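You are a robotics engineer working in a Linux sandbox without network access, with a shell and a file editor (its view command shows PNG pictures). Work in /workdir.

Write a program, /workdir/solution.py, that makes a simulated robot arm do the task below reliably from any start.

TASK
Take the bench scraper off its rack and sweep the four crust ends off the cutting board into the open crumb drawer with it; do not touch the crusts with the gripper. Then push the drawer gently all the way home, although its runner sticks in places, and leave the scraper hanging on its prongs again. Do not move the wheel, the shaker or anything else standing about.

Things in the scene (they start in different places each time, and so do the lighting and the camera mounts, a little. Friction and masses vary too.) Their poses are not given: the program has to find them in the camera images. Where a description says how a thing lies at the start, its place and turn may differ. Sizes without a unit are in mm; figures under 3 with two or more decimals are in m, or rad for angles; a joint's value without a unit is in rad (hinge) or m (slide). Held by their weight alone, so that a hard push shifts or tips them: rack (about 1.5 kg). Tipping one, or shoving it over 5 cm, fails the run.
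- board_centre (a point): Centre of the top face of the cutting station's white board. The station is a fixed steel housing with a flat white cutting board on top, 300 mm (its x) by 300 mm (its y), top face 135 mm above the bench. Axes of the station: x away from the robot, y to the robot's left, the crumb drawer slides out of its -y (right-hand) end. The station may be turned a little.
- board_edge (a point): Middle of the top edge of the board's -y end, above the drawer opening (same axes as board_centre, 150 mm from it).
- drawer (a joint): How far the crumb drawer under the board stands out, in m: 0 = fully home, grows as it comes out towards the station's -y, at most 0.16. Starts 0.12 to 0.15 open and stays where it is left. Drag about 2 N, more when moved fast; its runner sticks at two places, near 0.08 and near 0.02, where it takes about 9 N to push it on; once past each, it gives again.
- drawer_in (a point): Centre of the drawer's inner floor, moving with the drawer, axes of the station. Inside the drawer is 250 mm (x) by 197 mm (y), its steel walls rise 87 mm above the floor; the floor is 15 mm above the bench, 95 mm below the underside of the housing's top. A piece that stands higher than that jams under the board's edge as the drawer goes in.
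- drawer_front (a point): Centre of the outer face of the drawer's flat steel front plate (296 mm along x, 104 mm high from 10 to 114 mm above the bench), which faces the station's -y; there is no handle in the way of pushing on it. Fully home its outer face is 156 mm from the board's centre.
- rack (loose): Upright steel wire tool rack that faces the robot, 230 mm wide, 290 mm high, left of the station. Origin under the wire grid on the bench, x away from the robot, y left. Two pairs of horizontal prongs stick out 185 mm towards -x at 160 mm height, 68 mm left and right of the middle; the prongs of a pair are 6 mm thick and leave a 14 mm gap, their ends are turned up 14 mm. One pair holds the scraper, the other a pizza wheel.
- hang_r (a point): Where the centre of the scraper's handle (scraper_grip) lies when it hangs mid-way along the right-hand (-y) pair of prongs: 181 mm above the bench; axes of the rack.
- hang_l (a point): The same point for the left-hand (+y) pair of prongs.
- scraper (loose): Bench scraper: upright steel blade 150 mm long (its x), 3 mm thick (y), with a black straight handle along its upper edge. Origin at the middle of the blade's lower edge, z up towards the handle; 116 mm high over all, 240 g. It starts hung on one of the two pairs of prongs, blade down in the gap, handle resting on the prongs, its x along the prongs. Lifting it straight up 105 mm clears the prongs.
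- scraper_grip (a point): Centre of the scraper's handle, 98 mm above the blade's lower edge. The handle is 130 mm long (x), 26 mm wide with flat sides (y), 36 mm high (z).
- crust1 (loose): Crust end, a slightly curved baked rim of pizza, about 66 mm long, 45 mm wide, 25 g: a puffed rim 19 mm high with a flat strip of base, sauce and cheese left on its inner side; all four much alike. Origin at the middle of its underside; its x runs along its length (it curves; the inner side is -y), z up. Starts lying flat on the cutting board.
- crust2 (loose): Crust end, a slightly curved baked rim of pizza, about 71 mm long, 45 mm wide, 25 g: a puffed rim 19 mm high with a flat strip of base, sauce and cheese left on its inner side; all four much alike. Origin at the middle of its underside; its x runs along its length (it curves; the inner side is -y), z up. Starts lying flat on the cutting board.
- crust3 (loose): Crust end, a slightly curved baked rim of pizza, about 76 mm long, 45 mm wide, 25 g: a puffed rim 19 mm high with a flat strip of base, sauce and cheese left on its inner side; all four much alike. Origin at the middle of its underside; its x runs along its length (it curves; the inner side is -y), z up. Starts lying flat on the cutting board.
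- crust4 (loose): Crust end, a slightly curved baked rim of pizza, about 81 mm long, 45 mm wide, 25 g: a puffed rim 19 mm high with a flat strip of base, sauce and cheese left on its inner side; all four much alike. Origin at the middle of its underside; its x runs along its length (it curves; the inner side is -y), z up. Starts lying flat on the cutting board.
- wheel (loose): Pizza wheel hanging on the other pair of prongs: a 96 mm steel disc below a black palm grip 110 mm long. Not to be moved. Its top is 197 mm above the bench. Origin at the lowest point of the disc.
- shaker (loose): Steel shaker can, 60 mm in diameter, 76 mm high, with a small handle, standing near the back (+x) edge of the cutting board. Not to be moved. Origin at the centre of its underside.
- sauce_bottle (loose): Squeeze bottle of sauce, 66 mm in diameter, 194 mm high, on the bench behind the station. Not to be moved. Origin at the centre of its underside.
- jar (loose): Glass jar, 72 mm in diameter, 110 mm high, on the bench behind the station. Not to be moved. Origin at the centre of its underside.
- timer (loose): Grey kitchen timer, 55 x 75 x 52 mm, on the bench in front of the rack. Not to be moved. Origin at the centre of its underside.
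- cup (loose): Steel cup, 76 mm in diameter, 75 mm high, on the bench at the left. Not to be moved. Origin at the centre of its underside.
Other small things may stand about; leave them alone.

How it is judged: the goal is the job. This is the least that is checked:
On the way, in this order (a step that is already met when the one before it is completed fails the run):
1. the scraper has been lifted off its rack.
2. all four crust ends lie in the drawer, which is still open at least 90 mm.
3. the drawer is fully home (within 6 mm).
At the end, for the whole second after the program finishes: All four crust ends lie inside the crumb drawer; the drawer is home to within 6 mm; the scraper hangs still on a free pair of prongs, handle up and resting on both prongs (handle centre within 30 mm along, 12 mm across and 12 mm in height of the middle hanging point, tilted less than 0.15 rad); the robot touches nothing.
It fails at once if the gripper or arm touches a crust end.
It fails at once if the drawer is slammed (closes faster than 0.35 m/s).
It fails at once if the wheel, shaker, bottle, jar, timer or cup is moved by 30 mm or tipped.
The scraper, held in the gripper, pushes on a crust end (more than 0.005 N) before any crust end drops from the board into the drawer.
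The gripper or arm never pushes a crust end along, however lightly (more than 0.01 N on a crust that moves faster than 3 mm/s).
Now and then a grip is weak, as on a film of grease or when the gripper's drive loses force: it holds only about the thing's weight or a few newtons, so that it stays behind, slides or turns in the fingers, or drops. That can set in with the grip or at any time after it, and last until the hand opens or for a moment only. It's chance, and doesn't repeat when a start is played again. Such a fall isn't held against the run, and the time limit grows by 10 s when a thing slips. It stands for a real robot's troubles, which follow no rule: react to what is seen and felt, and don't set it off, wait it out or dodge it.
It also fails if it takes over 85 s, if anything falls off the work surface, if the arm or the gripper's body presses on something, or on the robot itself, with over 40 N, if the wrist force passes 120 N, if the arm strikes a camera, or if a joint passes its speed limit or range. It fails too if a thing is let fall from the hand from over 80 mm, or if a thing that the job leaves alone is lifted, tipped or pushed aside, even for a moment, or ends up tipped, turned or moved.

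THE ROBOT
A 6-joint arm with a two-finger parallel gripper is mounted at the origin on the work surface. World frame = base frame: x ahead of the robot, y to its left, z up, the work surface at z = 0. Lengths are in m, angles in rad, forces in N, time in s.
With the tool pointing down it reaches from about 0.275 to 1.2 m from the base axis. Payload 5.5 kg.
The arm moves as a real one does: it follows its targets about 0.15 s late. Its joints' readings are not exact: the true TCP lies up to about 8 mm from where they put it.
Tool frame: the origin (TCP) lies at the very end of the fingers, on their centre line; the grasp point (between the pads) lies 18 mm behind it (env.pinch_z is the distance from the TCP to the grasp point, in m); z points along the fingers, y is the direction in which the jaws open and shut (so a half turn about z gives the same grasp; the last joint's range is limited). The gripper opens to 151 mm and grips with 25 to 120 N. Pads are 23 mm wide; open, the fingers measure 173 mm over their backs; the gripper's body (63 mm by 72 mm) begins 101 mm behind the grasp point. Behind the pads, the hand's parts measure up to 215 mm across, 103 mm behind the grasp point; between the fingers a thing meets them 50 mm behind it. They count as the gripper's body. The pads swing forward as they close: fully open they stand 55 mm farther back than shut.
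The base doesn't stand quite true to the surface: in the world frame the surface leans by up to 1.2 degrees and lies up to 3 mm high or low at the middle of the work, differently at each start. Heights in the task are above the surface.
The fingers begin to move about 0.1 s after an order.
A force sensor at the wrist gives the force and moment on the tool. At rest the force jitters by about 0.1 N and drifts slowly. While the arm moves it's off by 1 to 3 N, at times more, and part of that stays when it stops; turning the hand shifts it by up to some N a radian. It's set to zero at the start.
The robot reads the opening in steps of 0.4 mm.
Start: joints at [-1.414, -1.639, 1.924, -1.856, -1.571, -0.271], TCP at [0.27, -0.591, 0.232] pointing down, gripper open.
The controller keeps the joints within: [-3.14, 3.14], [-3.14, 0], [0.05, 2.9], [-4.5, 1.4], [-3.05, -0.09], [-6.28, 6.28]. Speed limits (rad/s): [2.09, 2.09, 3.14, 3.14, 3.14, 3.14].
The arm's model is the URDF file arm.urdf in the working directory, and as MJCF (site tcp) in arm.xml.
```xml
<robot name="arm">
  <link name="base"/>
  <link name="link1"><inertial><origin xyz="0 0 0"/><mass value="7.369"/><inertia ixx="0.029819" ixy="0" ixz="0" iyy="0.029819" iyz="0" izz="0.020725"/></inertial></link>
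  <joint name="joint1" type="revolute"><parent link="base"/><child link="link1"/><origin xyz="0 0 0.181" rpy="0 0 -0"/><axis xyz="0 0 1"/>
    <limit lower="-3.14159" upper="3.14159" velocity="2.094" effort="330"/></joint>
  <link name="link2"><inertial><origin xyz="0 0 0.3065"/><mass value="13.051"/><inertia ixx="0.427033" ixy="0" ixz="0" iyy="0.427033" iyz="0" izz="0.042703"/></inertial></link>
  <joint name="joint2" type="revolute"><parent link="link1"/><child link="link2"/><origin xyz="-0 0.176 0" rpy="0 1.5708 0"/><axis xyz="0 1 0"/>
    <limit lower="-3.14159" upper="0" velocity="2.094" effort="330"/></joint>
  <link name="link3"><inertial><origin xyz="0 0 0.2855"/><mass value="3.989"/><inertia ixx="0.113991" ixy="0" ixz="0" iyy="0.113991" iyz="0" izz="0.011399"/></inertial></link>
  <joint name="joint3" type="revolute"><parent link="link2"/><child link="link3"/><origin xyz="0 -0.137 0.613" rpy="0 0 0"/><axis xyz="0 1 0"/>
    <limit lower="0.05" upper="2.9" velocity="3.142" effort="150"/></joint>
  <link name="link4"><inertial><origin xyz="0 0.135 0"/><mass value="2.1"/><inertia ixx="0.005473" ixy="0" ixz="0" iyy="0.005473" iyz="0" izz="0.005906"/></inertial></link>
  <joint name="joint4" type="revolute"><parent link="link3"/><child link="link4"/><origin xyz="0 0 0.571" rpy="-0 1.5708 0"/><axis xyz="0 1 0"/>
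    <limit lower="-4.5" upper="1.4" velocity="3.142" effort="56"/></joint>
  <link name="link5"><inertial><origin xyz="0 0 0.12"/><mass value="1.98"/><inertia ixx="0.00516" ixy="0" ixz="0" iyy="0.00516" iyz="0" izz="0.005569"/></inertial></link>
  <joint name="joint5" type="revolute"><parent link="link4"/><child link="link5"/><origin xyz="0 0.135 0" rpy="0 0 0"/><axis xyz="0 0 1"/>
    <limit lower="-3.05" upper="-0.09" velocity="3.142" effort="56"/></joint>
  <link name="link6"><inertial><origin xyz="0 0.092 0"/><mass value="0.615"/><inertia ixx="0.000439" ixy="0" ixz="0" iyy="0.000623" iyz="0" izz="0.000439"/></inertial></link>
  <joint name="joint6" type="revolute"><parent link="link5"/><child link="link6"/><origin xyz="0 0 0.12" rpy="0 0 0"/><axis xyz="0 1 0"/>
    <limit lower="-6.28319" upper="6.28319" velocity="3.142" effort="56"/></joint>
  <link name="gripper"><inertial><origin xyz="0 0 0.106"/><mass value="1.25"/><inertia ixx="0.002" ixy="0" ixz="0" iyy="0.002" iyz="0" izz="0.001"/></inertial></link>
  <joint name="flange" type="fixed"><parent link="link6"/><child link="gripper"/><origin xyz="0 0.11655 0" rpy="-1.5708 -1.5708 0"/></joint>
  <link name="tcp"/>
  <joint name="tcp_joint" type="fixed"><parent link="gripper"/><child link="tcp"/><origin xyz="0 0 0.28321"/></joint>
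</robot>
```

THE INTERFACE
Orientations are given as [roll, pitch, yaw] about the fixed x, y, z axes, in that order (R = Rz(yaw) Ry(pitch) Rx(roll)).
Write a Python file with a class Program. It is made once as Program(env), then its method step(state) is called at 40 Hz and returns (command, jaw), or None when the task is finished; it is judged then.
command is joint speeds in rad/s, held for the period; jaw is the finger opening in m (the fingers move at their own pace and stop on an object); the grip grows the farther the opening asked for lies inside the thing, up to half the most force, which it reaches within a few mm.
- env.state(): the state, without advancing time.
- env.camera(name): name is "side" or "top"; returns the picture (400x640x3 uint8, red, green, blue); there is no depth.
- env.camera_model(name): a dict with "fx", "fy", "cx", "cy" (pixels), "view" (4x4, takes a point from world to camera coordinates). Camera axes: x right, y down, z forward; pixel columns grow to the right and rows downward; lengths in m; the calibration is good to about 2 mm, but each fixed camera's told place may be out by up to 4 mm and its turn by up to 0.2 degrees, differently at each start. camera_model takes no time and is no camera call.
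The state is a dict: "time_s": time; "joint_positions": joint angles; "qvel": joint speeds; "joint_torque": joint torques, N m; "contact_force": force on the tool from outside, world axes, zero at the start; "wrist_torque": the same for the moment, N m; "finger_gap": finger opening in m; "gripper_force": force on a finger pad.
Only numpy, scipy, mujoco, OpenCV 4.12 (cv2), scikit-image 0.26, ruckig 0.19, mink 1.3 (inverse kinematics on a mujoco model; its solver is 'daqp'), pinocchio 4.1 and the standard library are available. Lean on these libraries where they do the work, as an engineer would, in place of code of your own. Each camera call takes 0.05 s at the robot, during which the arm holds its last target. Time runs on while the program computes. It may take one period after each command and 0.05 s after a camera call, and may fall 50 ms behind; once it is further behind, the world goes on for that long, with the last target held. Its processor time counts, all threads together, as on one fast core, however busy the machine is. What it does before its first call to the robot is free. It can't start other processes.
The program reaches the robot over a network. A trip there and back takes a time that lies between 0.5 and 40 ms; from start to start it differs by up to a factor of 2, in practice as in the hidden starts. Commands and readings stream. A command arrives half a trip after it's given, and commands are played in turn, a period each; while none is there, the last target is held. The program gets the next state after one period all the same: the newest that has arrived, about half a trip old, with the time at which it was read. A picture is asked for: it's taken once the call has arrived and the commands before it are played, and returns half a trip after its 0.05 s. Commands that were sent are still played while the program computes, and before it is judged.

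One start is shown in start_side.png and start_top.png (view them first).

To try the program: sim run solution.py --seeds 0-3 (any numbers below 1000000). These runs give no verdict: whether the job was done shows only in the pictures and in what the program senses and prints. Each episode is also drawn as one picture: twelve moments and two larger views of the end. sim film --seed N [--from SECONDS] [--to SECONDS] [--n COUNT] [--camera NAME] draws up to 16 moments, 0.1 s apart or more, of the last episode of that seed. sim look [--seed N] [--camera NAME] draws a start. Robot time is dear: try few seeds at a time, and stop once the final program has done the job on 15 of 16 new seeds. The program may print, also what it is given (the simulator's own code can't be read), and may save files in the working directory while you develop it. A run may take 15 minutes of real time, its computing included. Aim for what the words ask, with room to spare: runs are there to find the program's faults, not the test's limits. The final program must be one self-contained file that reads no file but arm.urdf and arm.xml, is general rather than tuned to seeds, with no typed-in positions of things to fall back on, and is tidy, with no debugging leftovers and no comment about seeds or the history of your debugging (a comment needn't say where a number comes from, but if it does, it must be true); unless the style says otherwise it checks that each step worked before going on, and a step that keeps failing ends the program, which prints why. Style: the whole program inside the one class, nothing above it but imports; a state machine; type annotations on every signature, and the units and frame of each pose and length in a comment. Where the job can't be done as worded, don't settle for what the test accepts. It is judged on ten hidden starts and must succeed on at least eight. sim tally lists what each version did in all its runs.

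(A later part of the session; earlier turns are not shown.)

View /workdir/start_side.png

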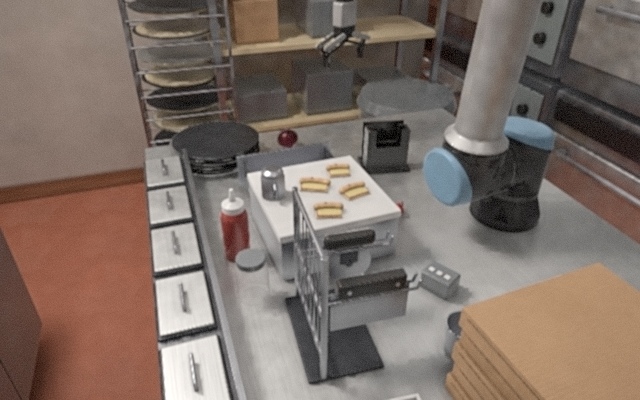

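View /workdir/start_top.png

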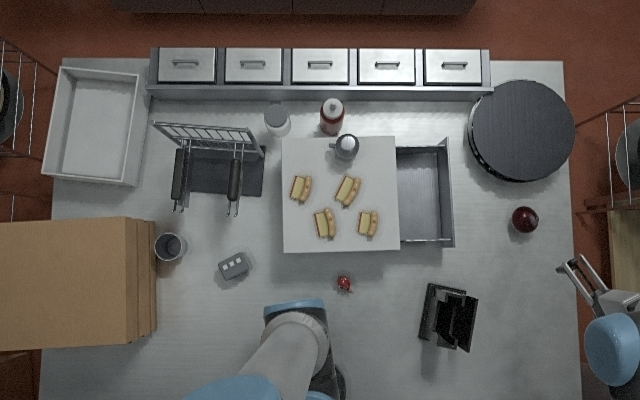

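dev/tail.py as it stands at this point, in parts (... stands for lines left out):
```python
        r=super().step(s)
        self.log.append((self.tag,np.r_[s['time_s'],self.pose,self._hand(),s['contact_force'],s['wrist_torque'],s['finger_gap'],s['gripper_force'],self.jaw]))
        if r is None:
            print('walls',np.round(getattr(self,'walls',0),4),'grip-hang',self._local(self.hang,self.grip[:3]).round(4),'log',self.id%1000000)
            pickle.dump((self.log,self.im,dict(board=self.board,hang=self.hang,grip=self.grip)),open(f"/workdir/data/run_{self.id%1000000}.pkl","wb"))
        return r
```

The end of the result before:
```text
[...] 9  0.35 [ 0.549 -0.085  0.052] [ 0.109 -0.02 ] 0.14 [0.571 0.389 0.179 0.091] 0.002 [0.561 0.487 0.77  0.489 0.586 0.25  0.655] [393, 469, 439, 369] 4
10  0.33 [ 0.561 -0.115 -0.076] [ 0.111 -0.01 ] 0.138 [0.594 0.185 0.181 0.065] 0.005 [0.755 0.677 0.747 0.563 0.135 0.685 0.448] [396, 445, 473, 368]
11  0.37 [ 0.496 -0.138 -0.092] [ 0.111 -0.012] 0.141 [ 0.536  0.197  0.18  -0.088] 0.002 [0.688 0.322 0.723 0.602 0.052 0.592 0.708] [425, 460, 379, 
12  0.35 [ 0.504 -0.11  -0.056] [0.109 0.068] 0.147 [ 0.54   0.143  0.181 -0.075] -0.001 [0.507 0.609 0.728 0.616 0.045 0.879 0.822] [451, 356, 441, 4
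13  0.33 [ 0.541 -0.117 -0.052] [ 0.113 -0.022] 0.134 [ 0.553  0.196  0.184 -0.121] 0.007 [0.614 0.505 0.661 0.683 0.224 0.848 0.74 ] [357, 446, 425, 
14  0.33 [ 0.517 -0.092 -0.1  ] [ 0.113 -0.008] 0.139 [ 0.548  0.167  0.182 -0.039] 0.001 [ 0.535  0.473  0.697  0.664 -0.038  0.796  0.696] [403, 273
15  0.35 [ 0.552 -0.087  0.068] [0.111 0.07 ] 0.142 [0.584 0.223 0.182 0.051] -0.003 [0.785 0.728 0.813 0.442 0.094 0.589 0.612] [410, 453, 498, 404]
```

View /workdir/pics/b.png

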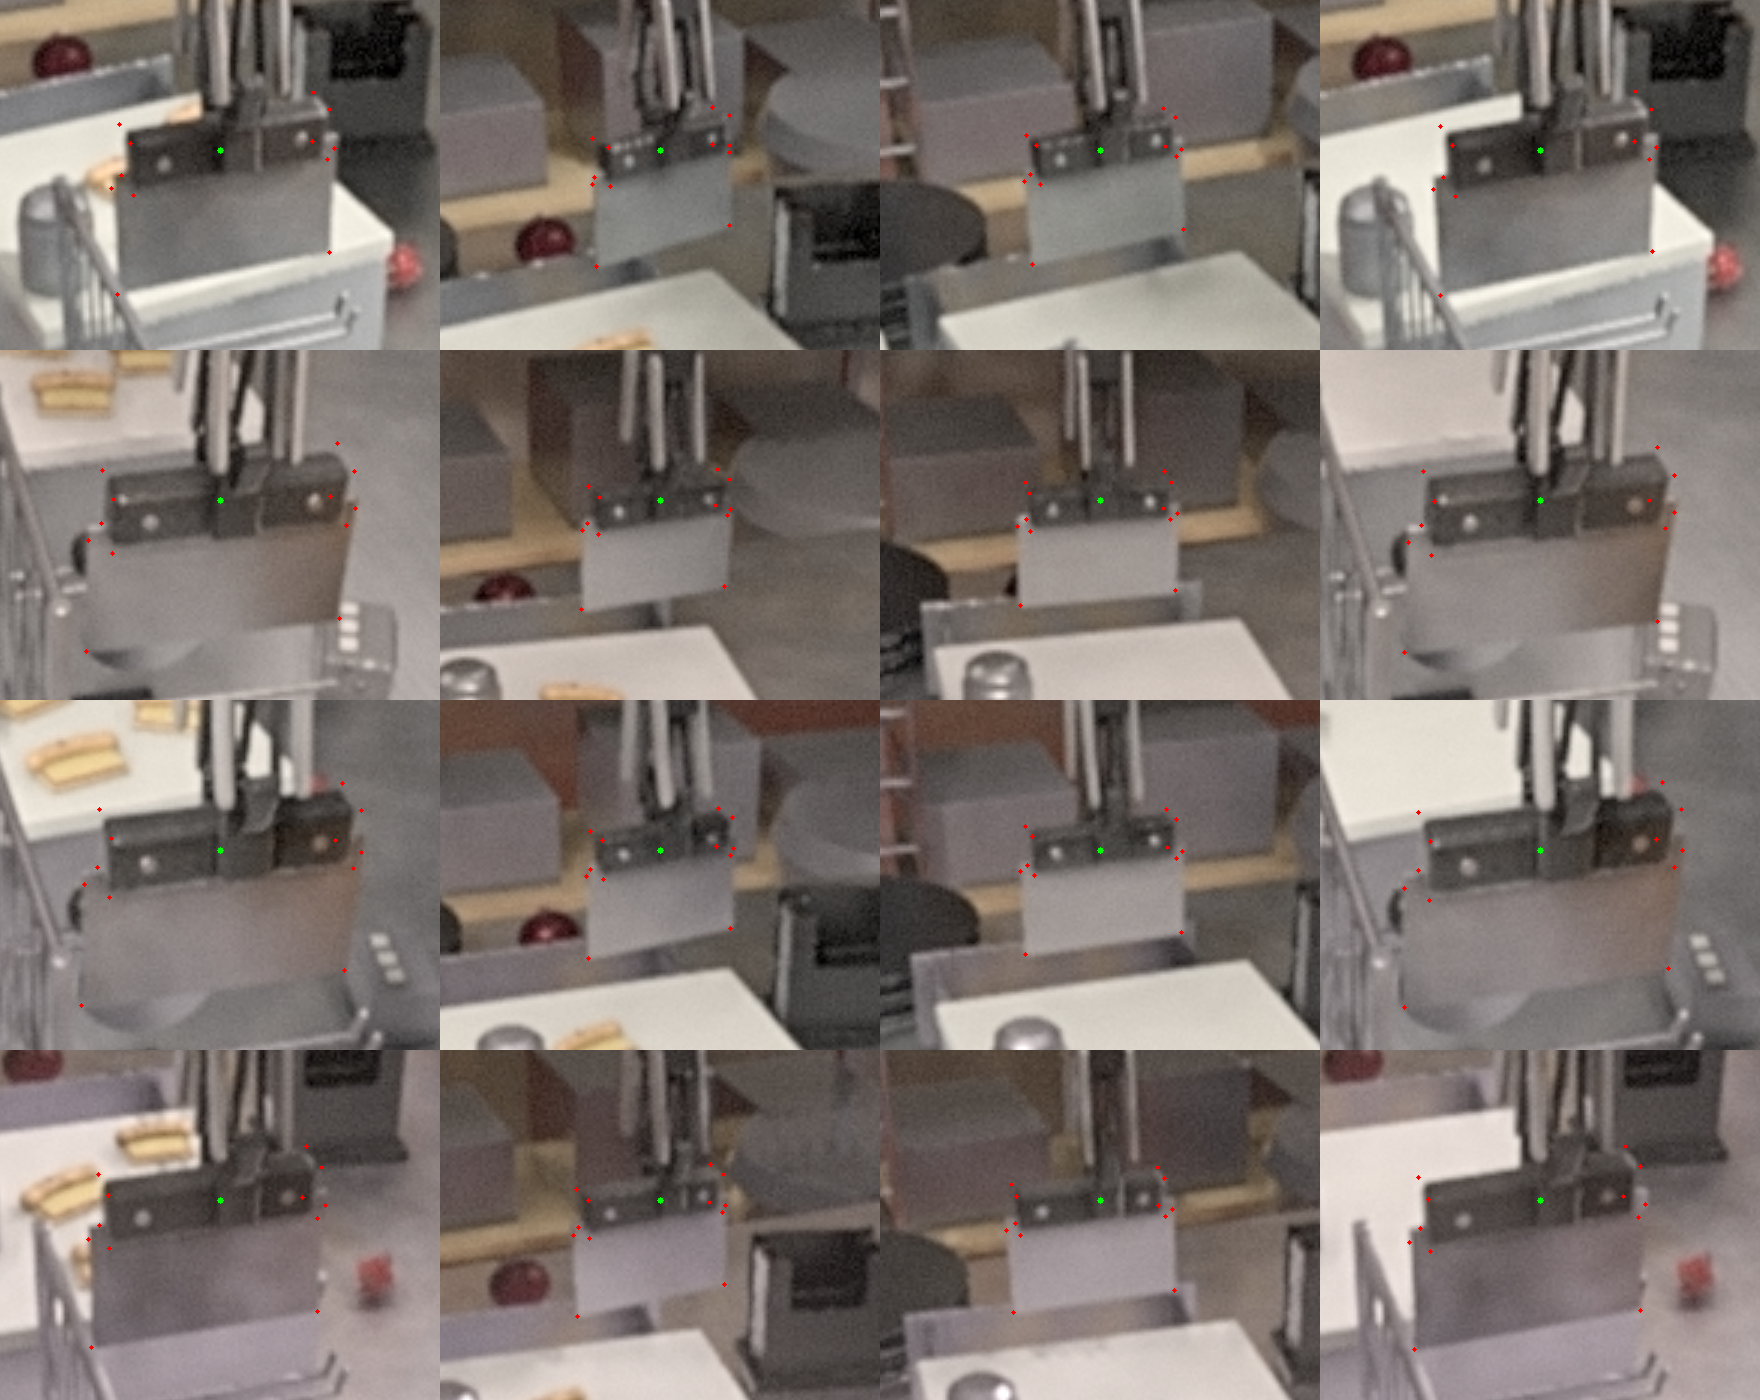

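```bash
cd /workdir; python - <<'E'
s=open('solution.py').read()
def between(a,b,new):
    global s
    i=s.index(a); j=s.index(b,i) if b else len(s); s=s[:i]+new+s[j:]
def rep(a,b):
    global s
    assert a in s,a; s=s.replace(a,b)

between("    # Station frame (origin","    def __init__",'''    # Station frame (origin at the centre of the board's top face), m
    BOARD_HEIGHT = 0.135  # above the bench
    BOARD_HALF = 0.150
    FIRM_Y = 0.134  # farthest y at which the blade is sure to be over the board
    DRAWER_HALF = 0.125  # inner half-width along x
    DRAWER_FLOOR = -0.120  # z
    DRAWER_HOME = -0.156  # y of the front plate's outer face when shut
    SHAKER_KEEP_OUT = 0.050  # from the shaker's axis to the blade's end

    # Rack frame (origin on the bench under the grid), m
    HANG_X, HANG_Y, HANG_Z = -0.098, 0.068, 0.181  # centre of the hanging handle
    PRONG_PLAY = 0.011  # gap between the prongs less the blade's thickness

    # Scraper frame (origin at the centre of the handle), m
    HANDLE_TOP = 0.018
    HANDLE_WIDTH = 0.026
    BLADE_HALF = 0.075
    BLADE_DEPTH = 0.098  # down to the lower edge
    GRIP_DEPTH = 0.031  # of the fingertips below the handle's top
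    EDGE_BELOW_TCP = BLADE_DEPTH + HANDLE_TOP - GRIP_DEPTH

    JAW_CLEAR = 0.060  # m, opening to pass over the handle
    CARRY_LIFT = 0.140  # m above hanging height: the blade clears wheel and shaker
    HOP = 0.035  # m of blade above the board: clears the crusts
    SKIM = 0.0015  # m of blade above the board while sweeping
    PUSH_TILT = 0.45  # rad, leans the hand away from the station while it pushes the drawer
    PAD_HALF = 0.0115  # m, half the pads' width
    WRIST_LEVER = 0.30  # m from the force sensor to about the fingertips

    class Failure(Exception):
        """The job cannot go on; the message says why."""

    class Slip(Exception):
        """The scraper is not held as it should be; the message says how that shows."""

''')
between("        self.board = np.zeros(6)","    # ------------------------------------------------------------------ state machine",'''        self.board = np.zeros(6)  # pose of the station frame
        self.shaker = np.zeros(2)  # x, y in the station frame
        self.crusts: list[np.ndarray] = []  # per crust on the board: x, y of its points in the station frame
        self.opening = 0.0  # of the drawer, m
        self.board_z = 0.0  # station z at which the board is felt to lie at y = 0, m
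        self.slope = 0.0  # of the board along its y as felt, m per m
        self.hang = np.zeros(6)  # pose of a scraper hanging mid-way, as the side camera places it
        self.along = 0.0  # how far the scraper hangs from there along the prongs, m
        self.grip = np.zeros(6)  # hand pose that holds a scraper hanging mid-way
        self.seat = np.zeros(6)  # pose of the scraper in the hand's frame, as seen when last gripped
        self.empty_fz = 0.0  # vertical force reading with an empty hand, N
        self.holding = False  # the grip is being watched
        self.swept = False  # all crusts have been seen to be off the board
        self.spilt = False  # a crust has been seen beside the drawer

        self.states = {
            "survey": self._survey, "grasp": self._grasp, "lift": self._lift, "sweep": self._sweep,
            "inspect": self._inspect, "hang": self._hang, "release": self._release, "shut": self._shut,
            "recover": self._recover, "reseat": self._reseat,
        }
        self.machine = self._run()

''')
between("    def _run(self)","    def _say",'''    def _run(self) -> Steps:
        name = "survey"
        try:
            while name != "done":
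                self._say(name)
                try:
                    name = yield from self.states[name]()
                except self.Slip as how:
                    self.holding = False
                    self._say(f"slip: {how}")
                    self._retry("the scraper slips", 5)
                    name = "recover"
            self._say("done")
        except self.Failure as why:
            self._say(f"giving up in '{name}': {why}")

''')
between("    def _survey(self)","    # ------------------------------------------------------------------ motion and touch",'''    def _survey(self) -> Steps:
        """Finds the station, shaker, crusts, drawer, rack and scraper, then goes to the rack."""
        top, side = self._look("top", 3), self._look("side", 3)
        trouble = self._find_station(top) or self._find_rack(top, side)
        if trouble:
            self._retry(trouble)
            yield from self._wait(0.2)
            return "survey"
        self.jaw = 0.0
        yield from self._travel(self.grip + self.CARRY_LIFT * self.UP, 0.6)
        return "grasp"

    def _grasp(self) -> Steps:
        """Feels for the handle's top with shut fingers, then grips the handle at a known depth."""
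        self.jaw = 0.0
        goal = self._offset(self.grip, [self.along, 0.0, 0.0])
        yield from self._move(goal + (self.GRIP_DEPTH + 0.020) * self.UP, 0.25)
        yield from self._wait(self.LAG)
        self.empty_fz = self._wrench(3)[2]
        if not (yield from self._touch_down(0.040)):
            self._retry("the scraper's handle is not felt where it was seen", 1)
            return "release"
        goal[2] = self.pose[2] - self.GRIP_DEPTH
        self.jaw = self.JAW_CLEAR
        yield from self._move(self.pose + 0.004 * self.UP, 0.1)
        yield from self._wait(0.3)
        if not (yield from self._move(goal, 0.08, self._force_over(6.0))):
            self._retry("the fingers are blocked beside the handle", 1)
            return "release"
        yield from self._wait(0.2)
        yield from self._close_gently()
        if not self._on_handle():
            self._retry("the fingers did not close on the handle")
            return "release"
        self.grip = self._offset(self.pose, [-self.along, 0.0, 0.0])
        self.seat = np.r_[self._local(self.grip, self.hang[:3]), np.zeros(3)]
        return "lift"

    def _lift(self) -> Steps:
        """Raises the scraper a little, feels for the middle of the prongs' gap, and lifts it clear."""
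        self.holding = True
        start = self.pose + 0.016 * self.UP
        yield from self._move(start, 0.1)
        yield from self._wait(self.LAG)
        if self.empty_fz - self._wrench(3)[2] < 0.8:
            raise self.Slip("its weight stays on the prongs")
        rest = self._wrench(3)
        prongs = []  # y of the contacts in the frame of `start`, m
        for side in (1.0, -1.0):
            goal = self._offset(start, [0.0, side * 1.3 * self.PRONG_PLAY, 0.0])
            if not (yield from self._move(goal, 0.014, lambda: side * self._side_force(rest) < -1.0)):
                prongs.append(self._local(start, self.pose[:3])[1])
        self.walls = prongs
        middle = [0.0, float(np.mean(prongs)) if len(prongs) == 2 else 0.0, 0.0]
        self.grip, start = self._offset(self.grip, middle), self._offset(start, middle)
        yield from self._move(start + 0.004 * self.UP, 0.08)
        yield from self._move(np.r_[start[:2], self.grip[2] + self.CARRY_LIFT, start[3:]], 0.25)
        yield from self._wait(self.LAG)
        self.seat = self._check_seat()
        return "sweep"

    def _sweep(self) -> Steps:
        """Feels the board's height along one lane and sweeps that lane into the drawer."""
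        lane, start, turn = self._plan_lane()
        self._say(f"lane {lane:.3f} {start:.3f} {turn:.2f}")
        if self.pose[2] > self._blade_at(lane, start, 2 * self.HOP)[2]:
            yield from self._travel(self._blade_at(lane, min(start, 0.1), 2 * self.HOP), 0.4, descend=False)
        spots = [y for y in (-self.FIRM_Y, start) if self._is_free(lane, y)]
        felt = []  # station z of the board at the spots
        for y in spots:
            yield from self._move(self._blade_at(lane, y, self.HOP), 0.35)
            yield from self._move(self._blade_at(lane, y, 0.016 if self.board_z == 0.0 else 0.009), 0.12)
            yield from self._wait(0.2)
            if not (yield from self._touch_down(0.032)):
                raise self.Slip("the blade does not come to rest on the board")
            felt.append(self.pose[2] - self.EDGE_BELOW_TCP - self.board[2])
            if len(felt) == 2 and start + self.FIRM_Y > 0.1:
                self.slope = float(np.clip((felt[1] - felt[0]) / (start + self.FIRM_Y), -0.03, 0.03))
            self.board_z = felt[-1] - self.slope * y
            yield from self._check_grip_on_board()
            if y != start:
                yield from self._move(self._blade_at(lane, y, self.HOP), 0.25)
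        self._say(f"felt {np.round(felt, 4)} {self.slope:.4f}")
        if start not in spots:
            yield from self._move(self._blade_at(lane, start, self.HOP), 0.35)
        if (yield from self._move(self._blade_at(lane, start, self.SKIM), 0.1, self._force_over(6.0))):
            yield from self._stroke(lane, turn)
        else:
            self._retry("the blade came down on something", 2)
        yield from self._move(self.pose + 0.01 * self.UP, 0.25)
        yield from self._move(self._blade_at(lane, -self.FIRM_Y, self.HOP), 0.25)
        yield from self._wait(0.2)
        self.crusts = self._crusts_on_board(self._look("top"))
        self._check_seat()
        return "sweep" if self.crusts else "inspect"

    def _inspect(self) -> Steps:
        """Carries the scraper to the rack, which gives the top camera a free view of the drawer."""
        yield from self._travel(self.grip + self.CARRY_LIFT * self.UP, 0.45)
        yield from self._wait(self.LAG)
        self._check_drawer()
        return "hang" if self.swept else "sweep"

    def _hang(self) -> Steps:
        """Lowers the blade between the prongs until the handle rests on them."""
        self.holding = False
        goal = self.grip.copy()
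        if self._on_handle():
            shift = self._see_in_hand()[0][:3] - self._local(self.grip, self.hang[:3])
            goal = self._offset(self.grip, -shift * [1.0, 0.0, 1.0] * (np.abs(shift) > 0.005))
        for aside in (0.0, 0.004, -0.004, 0.008, -0.008):  # m across the prongs
            aim = self._offset(goal, [0.0, aside, 0.0])
            if np.linalg.norm(self.pose[:2] - aim[:2]) > 0.02:
                yield from self._travel(aim + self.CARRY_LIFT * self.UP, 0.45)
            for lift, speed in ((0.095, 0.2), (0.068, 0.035), (0.010, 0.1)):  # the blade enters at a lift of 0.080
                if self.pose[2] > aim[2] + lift or (aside and lift > 0.08):
                    blocked = self._force_over(7.0 if speed > 0.1 else 4.5)
                    if not (yield from self._move(aim + lift * self.UP, speed, blocked)):
                        break
                    yield from self._wait(0.15)
            else:
                if self._on_handle():
                    yield from self._touch_down(0.025)
            if self.pose[2] < aim[2] + 0.03 or not self._on_handle():
                return "release"
            self._say("the blade met a prong")
            yield from self._move(np.r_[self.pose[:2], max(self.pose[2], aim[2] + 0.095), self.pose[3:]], 0.1)
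        raise self.Failure("the blade does not go in between the prongs")

    def _release(self) -> Steps:
        """Opens the hand, raises it, and looks that the scraper hangs on its prongs."""
        self.holding = False
        self.jaw = self.JAW_CLEAR
        yield from self._wait(0.45)
        yield from self._travel(self.grip + self.CARRY_LIFT * self.UP, 0.35)
        yield from self._wait(0.1)
        side = self._look("side", 2)
        seen, quality = self._search(self._scraper_score(side, self.hang), self.hang,
                                     x=(0.03, 0.0015), z=(0.012, 0.002), pitch=(0.16, 0.04))
        self.along, _, height = self._local(self.hang, seen[:3])
        self._say(f"hanging {self.along:.3f} {height:.3f} {seen[4]:.2f} q {quality:.2f}")
        if quality < 0.36:
            raise self.Failure("the scraper has fallen")
        if not self.swept:
            return "grasp"
        if abs(self.along) > 0.02 or abs(height) > 0.009 or abs(seen[4]) > 0.1:
            self._retry("the scraper hangs askew", 1)
            return "grasp"
        if self.spilt:
            raise self.Failure("a crust lies beside the drawer")
        return "shut"

    def _shut(self) -> Steps:
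        """Pushes the drawer home with the shut fingertips, and gauges its front against the board's edge."""
        lead, rise = self.PAD_HALF * np.cos(self.PUSH_TILT), self.PAD_HALF * np.sin(self.PUSH_TILT)
        board_z = self.board_z - self.slope * self.BOARD_HALF

        def at(opening: float, z: float = -0.045) -> np.ndarray:
            """Hand pose with the pads' leading edge where the front is at this opening; z from the board's top."""
            return self._offset(self.board, [0.0, self.DRAWER_HOME - opening - lead, board_z + z - rise,
                                             0.0, self.PUSH_TILT, -np.pi / 2])

        def reached() -> float:
            """The opening that goes with the hand's present pose."""
            return float(self.DRAWER_HOME - lead - self._local(self.board, self.pose[:3])[1])

        self.jaw = 0.0
        yield from self._travel(at(self.opening + 0.028, 0.01), 0.55)
        if not (yield from self._move(at(self.opening + 0.028), 0.1, self._force_over(8.0))):
            raise self.Failure("the hand cannot get down in front of the drawer")
        yield from self._wait(0.2)
        hard_stop = self._force_over(20.0)  # twice what the sticking places take
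        if (yield from self._move(at(0.035), 0.045, hard_stop)):
            yield from self._move(at(-0.02), 0.02, hard_stop)
        self.opening = reached()
        yield from self._move(at(self.opening + 0.006), 0.1)
        yield from self._move(at(self.opening + 0.006, -0.009), 0.12)
        yield from self._wait(0.2)
        if self.opening < 0.03 and not (yield from self._move(at(-0.025, -0.009), 0.018, self._force_over(5.0))):
            out = self.opening - reached() + self.DRAWER_HOME + self.BOARD_HALF
        else:
            out = self.opening
        self._say(f"the drawer stands out {out * 1000:.1f} mm; {self.opening:.4f}")
        yield from self._move(at(self.opening + 0.03, 0.06), 0.25)
        if out > 0.004:
            self._retry("the drawer is not home", 1)
            return "shut"
        return "done"

    def _recover(self) -> Steps:
        """After a slip: sets the scraper down at the nearer support, where the hand can open."""
        yield
        if not self._on_handle():
            return "release"
        return "hang" if self._local(self.board, self.pose[:3])[1] > self.BOARD_HALF + 0.02 else "reseat"

    def _reseat(self) -> Steps:
        """Stands the scraper on the board, lets it settle between loose fingers, and grips it anew."""
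        slid = self._see_in_hand()[0] - self.seat
        x, y = self._nearest_free_spot()
        standing = self._blade_at(x, y, 0.0)
        clear = standing[2] - slid[2] + self.BLADE_HALF * abs(slid[4])  # hand z at which the blade should touch
        way = np.linalg.norm(standing[:2] - self.pose[:2])
        if way > 0.004:
            height = max(self.pose[2], clear + (self.HOP if way > 0.03 else 0.003))
            yield from self._travel(np.r_[standing[:2], height, standing[3:]], 0.3)
        if self.pose[2] > clear + 0.014:
            yield from self._move(np.r_[self.pose[:2], clear + 0.014, self.pose[3:]], 0.15, self._force_over(6.0))
        yield from self._wait(0.2)
        if self._on_handle():
            yield from self._touch_down(max(self.pose[2] - standing[2], 0.0) + 0.006)
        if not self._on_handle():
            return "release"
        self.jaw = self.HANDLE_WIDTH + 0.007
        yield from self._wait(0.35)
        yield from self._move(self._offset(np.r_[self.pose[:2], standing[2], self.pose[3:]],
                                           [slid[0] * (abs(slid[0]) > 0.008), 0.0, 0.0]), 0.05)
        yield from self._wait(0.2)
        yield from self._close_gently()
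        self.holding = True
        x, y, _ = self._local(self.board, self.pose[:3])
        yield from self._move(self.pose + self.HOP * self.UP, 0.1)
        yield from self._move(self._blade_at(x, -self.FIRM_Y, self.HOP), 0.35)
        yield from self._wait(self.LAG)
        self.seat = self._see_in_hand()[0]
        self.crusts = self._crusts_on_board(self._look("top"))
        return "sweep" if self.crusts else "inspect"

    # ------------------------------------------------------------------ sweeping

    def _blade_at(self, x: float, y: float, height: float, turn: float = 0.0) -> np.ndarray:
        """Hand pose that puts the blade's middle at station (x, y), `height` above the board."""
        z = self.board_z + self.slope * y + height + self.EDGE_BELOW_TCP
        return self._offset(self.board, [x - self.seat[0], y, z, 0.0, 0.0, turn])

    def _plan_lane(self) -> tuple[float, float, float]:
        """Stroke for the row nearest the robot: station x of the blade's middle, y to start at, final turn."""
        centres = np.array([crust[:, 0].mean() for crust in self.crusts])
        row = centres < centres.min() + 0.045
        far_end = (centres[row].min() + centres[row].max()) / 2 + self.BLADE_HALF
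        for other in itertools.compress(self.crusts, ~row):
            far_end = min(far_end, max(other[:, 0].min() - 0.008, centres[row].max() + 0.028))
        lane = min(far_end, self.shaker[0] - self.SHAKER_KEEP_OUT) - self.BLADE_HALF
        start = max(crust[:, 1].max() for crust in itertools.compress(self.crusts, row)) + 0.018
        while self._clearance(lane, start) < 0.014:
            start += 0.002
        near_wall = min(crust[:, 0].min() for crust in self.crusts) < 0.025 - self.DRAWER_HALF
        return float(lane), float(start), 0.16 if near_wall else 0.0

    def _clearance(self, x: float, y: float) -> float:
        """Distance along y (m) from a blade at station (x, y) to the nearest crust in its lane."""
        points = np.vstack(self.crusts + [np.array([[x, np.inf]])])
        return float(np.abs(points[np.abs(points[:, 0] - x) < self.BLADE_HALF + 0.005, 1] - y).min())

    def _is_free(self, x: float, y: float) -> bool:
        """Whether the blade can be stood on the board at station (x, y)."""
        return abs(y) <= self.FIRM_Y and self._clearance(x, y) > 0.012

    def _nearest_free_spot(self) -> tuple[float, float]:
        """Station x, y of the place nearest to the blade where it can be stood."""
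        x, y, _ = self._local(self.board, self.pose[:3]) + [self.seat[0], 0.0, 0.0]
        x = float(np.clip(x, -0.125, self.shaker[0] - self.SHAKER_KEEP_OUT - self.BLADE_HALF))
        free = [spot for spot in np.linspace(-self.FIRM_Y, self.FIRM_Y, 91) if self._is_free(x, spot)]
        if not free:
            raise self.Failure("there is no room to stand the scraper on the board")
        return x, float(min(free, key=lambda spot: abs(spot - y)))

    def _stroke(self, lane: float, turn: float) -> Steps:
        """Skims the board up to its edge; `turn` (rad) steers the crusts away from the drawer's near wall."""
        self.tries["strokes"] = self.tries.get("strokes", 0) + 1
        if self.tries["strokes"] > 6:
            raise self.Failure("crusts are still on the board after six strokes")
        self.crusts = [crust for crust in self.crusts if abs(crust[:, 0].mean() - lane) > self.BLADE_HALF]
        yield from self._wait(self.LAG)
        rest, hit = self._wrench(3)[2], self._force_over(10.0)

        def blocked() -> bool:
            if self._wrench(10)[2] - rest > 1.4:
                raise self.Slip("its weight has come to rest on the board")
            return hit()

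        legs = [(self._blade_at(lane + 0.1 * turn, -self.BOARD_HALF - 0.006, self.SKIM, turn), 0.08)]
        if turn and self._local(self.board, self.pose[:3])[1] > -0.05:
            legs.insert(0, (self._blade_at(lane, -0.05, self.SKIM), 0.11))
        for goal, speed in legs:
            if not (yield from self._move(goal, speed, blocked)):
                self._retry("the blade is blocked", 2)
                break
        yield from self._wait(0.15)

    # ------------------------------------------------------------------ watching the grip

    def _on_handle(self) -> bool:
        return abs(self.state["finger_gap"] - self.HANDLE_WIDTH) < 0.007

    def _tick(self) -> Steps:
        """Lets one period pass, and watches the fingers if they hold the scraper."""
        yield
        if self.holding and not self._on_handle():
            raise self.Slip("the handle has left the fingers")
        if self.holding and self.state["gripper_force"] < 20.0:
            raise self.Slip("the fingers have lost their force")

    def _check_grip_on_board(self) -> Steps:
        """After a touch: the scraper must come off the board with the hand."""
        rest = np.median([wrench[2] for wrench in list(self.wrenches)[-12:-3]])
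        yield from self._move(self.pose + self.SKIM * self.UP, 0.1)
        yield from self._wait(0.2)
        self._say(f"after touch {self._wrench(3)[2] - rest:.2f} peak {max(w[2] for w in self.wrenches) - rest:.1f}")
        if self._wrench(3)[2] - rest > 1.4:
            raise self.Slip("it stays on the board")

    def _check_seat(self) -> np.ndarray:
        """Looks that the scraper sits in the hand as it was gripped; returns its pose in the hand's frame."""
        seen, quality = self._see_in_hand()
        moved = np.abs(seen - self.seat)
        if quality < 0.33 or moved[0] > 0.012 or moved[2] > 0.010 or moved[4] > 0.09:
            raise self.Slip("it has shifted in the fingers")
        return seen

''')
rep('''        for _ in range(round(seconds / self.PERIOD)):
            yield
''','''        for _ in range(round(seconds / self.PERIOD)):
            yield from self._tick()
''')
rep('''path.duration))[0])
            yield
        return True
''','''path.duration))[0])
            yield from self._tick()
        return True

    def _travel(self, goal: np.ndarray, speed: float, descend: bool = True) -> Steps:
        """Goes up, across and down to `goal`, crossing at the higher of the two heights."""
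        height = max(self.pose[2], goal[2])
        yield from self._move(np.r_[self.pose[:2], height, self.pose[3:]], 0.35)
        yield from self._move(np.r_[goal[:2], height, goal[3:]], speed)
        if descend:
            yield from self._move(goal, 0.35)
''')
between("    def _weight(self)","    def _side_force","")
between("    def _touch_down","    def _close_gently",'''    def _touch_down(self, reach: float) -> Steps:
        """Creeps down by up to `reach` (m) and stops at the first contact. Returns whether there was one."""
        rest = self._wrench(3)[2]
        goal = self.pose - reach * self.UP
        return not (yield from self._move(goal, 0.016, lambda: self._wrench()[2] - rest > 3.0))

''')
between("    def _let_go","    # ------------------------------------------------------------------ geometry","")
rep("def _find_scraper(","def _find_rack(")
between("        hang = hangs[int(np.argmin(forks))]","    def _triangulate",'''        hang = hangs[int(np.argmin(forks))]
        in_top, in_side = self._offset(in_top, hang), self._offset(in_side, hang)
        seen, quality = self._search(self._scraper_score(side, in_side), in_side, x=(0.02, 0.001), z=(0.008, 0.001))
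        self.q.append(quality)
        if quality < 0.3:
            return "the scraper is not found"
        self.along = self._local(in_side, seen[:3])[0]
        self.hang = np.r_[in_side[:2], seen[2], in_side[3:]]
        self.grip = self._triangulate([(top, in_top), (side, in_side)]) + (self.HANDLE_TOP - self.GRIP_DEPTH) * self.UP
        self.grip0 = self.grip
        return ""

''')
between("    def _see_in_hand",None,'''    def _see_in_hand(self) -> tuple[np.ndarray, float]:
        """Pose of the scraper in the hand's frame, from the side camera, and the score of that fit."""
        side, hand = self._look("side"), self._hand()
        guess = self._offset(hand, self.seat[:3])
        score = self._scraper_score(side, guess)
        guess, _ = self._search(score, guess, x=(0.021, 0.003), z=(0.030, 0.003), pitch=(0.35, 0.05))
        seen, quality = self._search(score, guess, x=(0.003, 0.001), z=(0.003, 0.001), pitch=(0.04, 0.01))
        self._say(f"seen {np.r_[self._local(hand, seen[:3]) - self.seat[:3], seen[4], quality].round(3)}")
        return np.r_[self._local(hand, seen[:3]), seen[3:] - hand[3:]], quality
''')
rep('''    def _find_station(''','''    def _check_drawer(self) -> None:
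        """Looks whether crusts are left on the board or lie on the bench beside the station."""
        top = self._look("top", 2)
        self.crusts = self._crusts_on_board(top)
        self.swept = not self.crusts
        for blob in self._crust_blobs(top):
            x, y, _ = self._local(self.board, self._unproject(top, blob, 0.02)).mean(axis=0)
            beside = self.DRAWER_HALF + 0.01 < abs(x) < 0.25 or y < self.DRAWER_HOME - self.opening - 0.01
            self._say(f"blob {x:.3f} {y:.3f} {len(blob)}")
            self.spilt |= bool(self.swept and len(blob) > 150 and beside and abs(x) < 0.25 and -0.4 < y < 0.2)

    def _find_station(''')
rep('if quality < 0.25:\n            return "the shaker','if quality < 0.2:\n            return "the shaker')
open('solution.py','w').write(s)
E
sed -i "s/self._local(self.hang,self.grip\[:3\])/self._local(self.grip0,self.grip[:3])/; s/'log',self.id/'q',np.round(self.q,2),'log',self.id/" dev/tail.py
bash dev/go.sh 5-12 | grep -v -e ' s  lane' -e 'drawn'
```

```text
seed 5: ran (53.98 s, 0.46 s of it while the program computed)
  peaks (forces smoothed over 0.04 s; joint_speed as a share of its limit): {'wrist_N': 25.62, 'joint_speed': 0.72}
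  printed:
      0.0 s  survey
      3.3 s  grasp
      7.8 s  lift
     11.0 s  seen [-0.    -0.    -0.004  0.01   0.733]
     11.0 s  sweep
     15.5 s  after touch -0.58 peak 16.7
     18.6 s  after touch -0.07 peak 15.0
     18.6 s  felt [0.0002 0.0038] 0.0170
     23.2 s  seen [0.001 0.    0.    0.01  0.692]
     23.2 s  sweep
     25.8 s  after touch 0.13 peak 16.1
     26.3 s  felt [0.0003] 0.0170
     33.5 s  seen [0.002 0.    0.    0.03  0.716]
     33.5 s  inspect
     36.3 s  blob 0.173 -0.848 61
     36.3 s  blob -0.035 -0.217 965
     36.3 s  hang
     36.3 s  seen [-0.    -0.    -0.     0.031  0.748]
     39.9 s  release
     41.4 s  hanging 0.000 0.000 0.00 q 0.82
     41.4 s  shut
     52.0 s  the drawer stands out -0.9 mm; 0.0056
     52.7 s  done
    walls [ 0.0006 -0.0104] grip-hang [ 0.     -0.005   0.0064] q [0.73 0.71 0.75 0.72 0.88 0.17 0.84] log 414115
seed 6: ran (54.02 s, 0.43 s of it while the program computed)
  peaks (forces smoothed over 0.04 s; joint_speed as a share of its limit): {'wrist_N': 27.13, 'joint_speed': 0.7}
  printed:
      0.0 s  survey
      3.4 s  grasp
      7.6 s  lift
     11.4 s  seen [ 0.003 -0.     0.003  0.02   0.781]
     11.4 s  sweep
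     15.6 s  after touch -0.23 peak 17.8
     18.8 s  after touch 0.02 peak 15.3
     18.8 s  felt [0.0075 0.0082] 0.0036
     23.4 s  seen [ 0.001  0.    -0.001  0.03   0.685]
     23.4 s  sweep
     26.0 s  after touch -0.19 peak 6.7
     26.5 s  felt [0.0071] 0.0036
     33.7 s  seen [ 0.002  0.    -0.001  0.04   0.631]
     33.7 s  inspect
     36.5 s  blob 0.009 -0.201 92
     36.5 s  blob -0.044 -0.239 118
     36.5 s  hang
     36.5 s  seen [-0.    -0.    -0.001  0.041  0.781]
     40.1 s  release
     41.6 s  hanging 0.000 0.000 0.00 q 0.75
     41.6 s  shut
     52.1 s  the drawer stands out -0.4 mm; 0.0033
     52.7 s  done
    walls [ 0.008  -0.0026] grip-hang [0.     0.0027 0.0088] q [ 0.65  0.45  0.61  0.42  0.81 -0.07  0.77] log 269234
seed 7: ran (51.9 s, 0.46 s of it while the program computed)
  peaks (forces smoothed over 0.04 s; joint_speed as a share of its limit): {'wrist_N': 28.56, 'joint_speed': 0.67}
  printed:
      0.0 s  survey
      3.1 s  grasp
      7.5 s  lift
      9.9 s  seen [-0.001  0.    -0.003 -0.01   0.706]
      9.9 s  sweep
     14.1 s  after touch -0.22 peak 20.1
     17.2 s  after touch -0.25 peak 17.9
     17.2 s  felt [0.0016 0.0053] 0.0167
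     21.9 s  seen [ 0.003  0.     0.002 -0.01   0.718]
     21.9 s  sweep
     24.4 s  after touch 0.22 peak 19.1
     24.9 s  felt [0.0025] 0.0167
     31.9 s  seen [0.004 0.    0.002 0.    0.767]
     31.9 s  inspect
     34.5 s  blob -0.005 -0.220 968
     34.5 s  hang
     34.5 s  seen [-0.001  0.    -0.     0.001  0.715]
     38.1 s  release
     39.6 s  hanging -0.001 -0.004 0.04 q 0.48
     39.6 s  shut
     50.0 s  the drawer stands out -0.9 mm; 0.0025
     50.6 s  done
    walls [ 0.0001 -0.0001] grip-hang [ 0.     -0.      0.0062] q [0.62 0.74 0.79 0.73 0.02 0.6  0.56] log 516608
seed 8: ran (54.26 s, 0.43 s of it while the program computed)
  peaks (forces smoothed over 0.04 s; joint_speed as a share of its limit): {'wrist_N': 27.13, 'joint_speed': 0.68}
  printed:
      0.0 s  survey
      3.2 s  grasp
      8.0 s  lift
     11.7 s  seen [ 0.004 -0.     0.002  0.02   0.64 ]
     11.7 s  sweep
     15.9 s  after touch 0.14 peak 17.2
     19.3 s  after touch 0.10 peak 20.1
     19.3 s  felt [0.0051 0.0046] -0.0024
     23.9 s  seen [ 0.001  0.    -0.001  0.02   0.606]
     23.9 s  sweep
     26.5 s  after touch -0.06 peak 13.9
     27.0 s  felt [0.0049] -0.0024
     34.1 s  seen [-0.     0.    -0.002  0.02   0.64 ]
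     34.1 s  inspect
     36.9 s  blob 0.040 -0.241 276
     36.9 s  blob -0.044 -0.824 113
     36.9 s  blob -0.066 -0.230 340
     36.9 s  hang
     36.9 s  seen [-0.    -0.     0.     0.041  0.628]
     40.5 s  release
     42.0 s  hanging 0.000 0.000 0.00 q 0.60
     42.0 s  shut
     52.3 s  the drawer stands out -0.2 mm; 0.0043
     53.0 s  done
    walls [ 0.0086 -0.0011] grip-hang [-0.      0.0037  0.0023] q [ 0.75  0.62  0.74  0.7   0.71 -0.03  0.66] log 992469
seed 9: ran (56.49 s, 0.42 s of it while the program computed)
  peaks (forces smoothed over 0.04 s; joint_speed as a share of its limit): {'wrist_N': 28.65, 'joint_speed': 0.72}
  printed:
      0.0 s  survey
      3.4 s  grasp
      8.1 s  lift
     11.4 s  seen [-0.002 -0.    -0.007  0.02   0.682]
     11.4 s  sweep
     15.8 s  after touch -0.04 peak 19.4
     19.2 s  after touch 0.24 peak 17.9
     19.2 s  felt [0.0064 0.005 ] -0.0064
     23.9 s  seen [ 0.004  0.    -0.003  0.02   0.697]
     23.9 s  sweep
     26.6 s  after touch -0.14 peak 16.2
     30.1 s  after touch -0.00 peak 19.6
     30.1 s  felt [0.0053 0.0034] -0.0071
     35.4 s  seen [ 0.003  0.    -0.003  0.02   0.661]
     35.4 s  inspect
     38.2 s  blob 0.009 -0.247 536
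     38.2 s  hang
     38.2 s  seen [-0.   -0.   -0.    0.02  0.67]
     42.3 s  release
     43.8 s  hanging 0.000 0.000 0.04 q 0.69
     43.8 s  shut
     54.6 s  the drawer stands out -0.1 mm; 0.0059
     55.2 s  done
    walls [ 0.0007 -0.0104] grip-hang [-0.     -0.0055  0.0018] q [0.56 0.48 0.77 0.49 0.58 0.25 0.64] log 168733
seed 10: ran (53.33 s, 0.43 s of it while the program computed)
  peaks (forces smoothed over 0.04 s; joint_speed as a share of its limit): {'wrist_N': 28.04, 'joint_speed': 0.67}
  printed:
      0.0 s  survey
      3.1 s  grasp
      7.5 s  lift
      9.8 s  seen [-0.     0.    -0.003  0.04   0.458]
      9.8 s  sweep
     13.8 s  after touch 0.07 peak 19.7
     17.0 s  after touch 0.25 peak 19.8
     17.0 s  felt [0.0052 0.0065] 0.0063
     21.6 s  seen [ 0.001  0.    -0.001  0.02   0.671]
     21.6 s  sweep
     24.3 s  after touch 0.02 peak 18.7
     27.7 s  after touch -0.14 peak 16.6
     27.7 s  felt [0.0042 0.0059] 0.0067
     33.0 s  seen [ 0.001  0.    -0.002  0.02   0.673]
     33.0 s  inspect
     35.5 s  blob 0.180 -0.819 96
     35.5 s  blob 0.034 -0.187 73
     35.5 s  blob 0.016 -0.234 236
     35.5 s  blob -0.043 -0.242 156
     35.5 s  hang
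     35.5 s  seen [-0.001  0.    -0.     0.041  0.487]
     39.2 s  release
     40.7 s  hanging -0.001 -0.004 0.08 q 0.36
     40.7 s  shut
     51.4 s  the drawer stands out -0.5 mm; 0.0033
     52.0 s  done
    walls [0.0001 0.0003] grip-hang [0.     0.0002 0.0064] q [0.75 0.68 0.75 0.56 0.14 0.68 0.45] log 765573
seed 11: ran (53.92 s, 0.38 s of it while the program computed)
  peaks (forces smoothed over 0.04 s; joint_speed as a share of its limit): {'wrist_N': 26.84, 'joint_speed': 0.7}
  printed:
      0.0 s  survey
      3.1 s  grasp
      7.9 s  lift
     11.5 s  seen [ 0.001 -0.     0.    -0.01   0.747]
     11.5 s  sweep
     15.7 s  after touch -0.04 peak 17.7
     19.1 s  after touch 0.10 peak 19.8
     19.1 s  felt [0.0018 0.0004] -0.0066
     23.6 s  seen [ 0.003  0.    -0.002  0.     0.635]
     23.6 s  sweep
     26.2 s  after touch -0.01 peak 14.8
     26.7 s  felt [0.003] -0.0066
     33.8 s  seen [ 0.003  0.    -0.003  0.01   0.694]
     33.8 s  inspect
     36.3 s  blob 0.050 -0.197 83
     36.3 s  blob -0.050 -0.244 155
     36.3 s  hang
     36.3 s  seen [-0.    -0.    -0.001  0.021  0.743]
     39.9 s  release
     41.4 s  hanging 0.000 0.000 0.00 q 0.67
     41.4 s  shut
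     52.0 s  the drawer stands out -0.0 mm; 0.0051
     52.6 s  done
    walls [ 0.0055 -0.0053] grip-hang [0.     0.0001 0.0009] q [0.69 0.32 0.72 0.6  0.06 0.57 0.7 ] log 254363
seed 12: ran (53.33 s, 0.44 s of it while the program computed)
  peaks (forces smoothed over 0.04 s; joint_speed as a share of its limit): {'wrist_N': 25.78, 'joint_speed': 0.68}
  printed:
      0.0 s  survey
      3.0 s  grasp
      7.6 s  lift
     11.1 s  seen [ 0.002 -0.     0.003 -0.01   0.944]
     11.1 s  sweep
     14.9 s  after touch 0.05 peak 20.1
     18.4 s  after touch 0.17 peak 21.8
     18.4 s  felt [0.006  0.0038] -0.0097
     23.0 s  seen [ 0.003  0.    -0.001 -0.01   0.641]
     23.0 s  sweep
     25.6 s  after touch 0.07 peak 19.3
     26.1 s  felt [0.0074] -0.0097
     33.2 s  seen [ 0.003  0.    -0.002  0.     0.646]
     33.2 s  inspect
     35.6 s  blob 0.054 -0.207 173
     35.6 s  blob -0.041 -0.211 310
     35.6 s  hang
     35.6 s  seen [-0.001 -0.     0.     0.001  0.936]
     39.3 s  release
     40.8 s  hanging 0.000 0.000 0.00 q 0.83
     40.8 s  shut
     51.4 s  the drawer stands out 0.1 mm; 0.0071
     52.0 s  done
    walls [ 0.0069 -0.0014] grip-hang [0.     0.0028 0.0039] q [0.51 0.61 0.73 0.62 0.03 0.88 0.83] log 957860
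8 run
```

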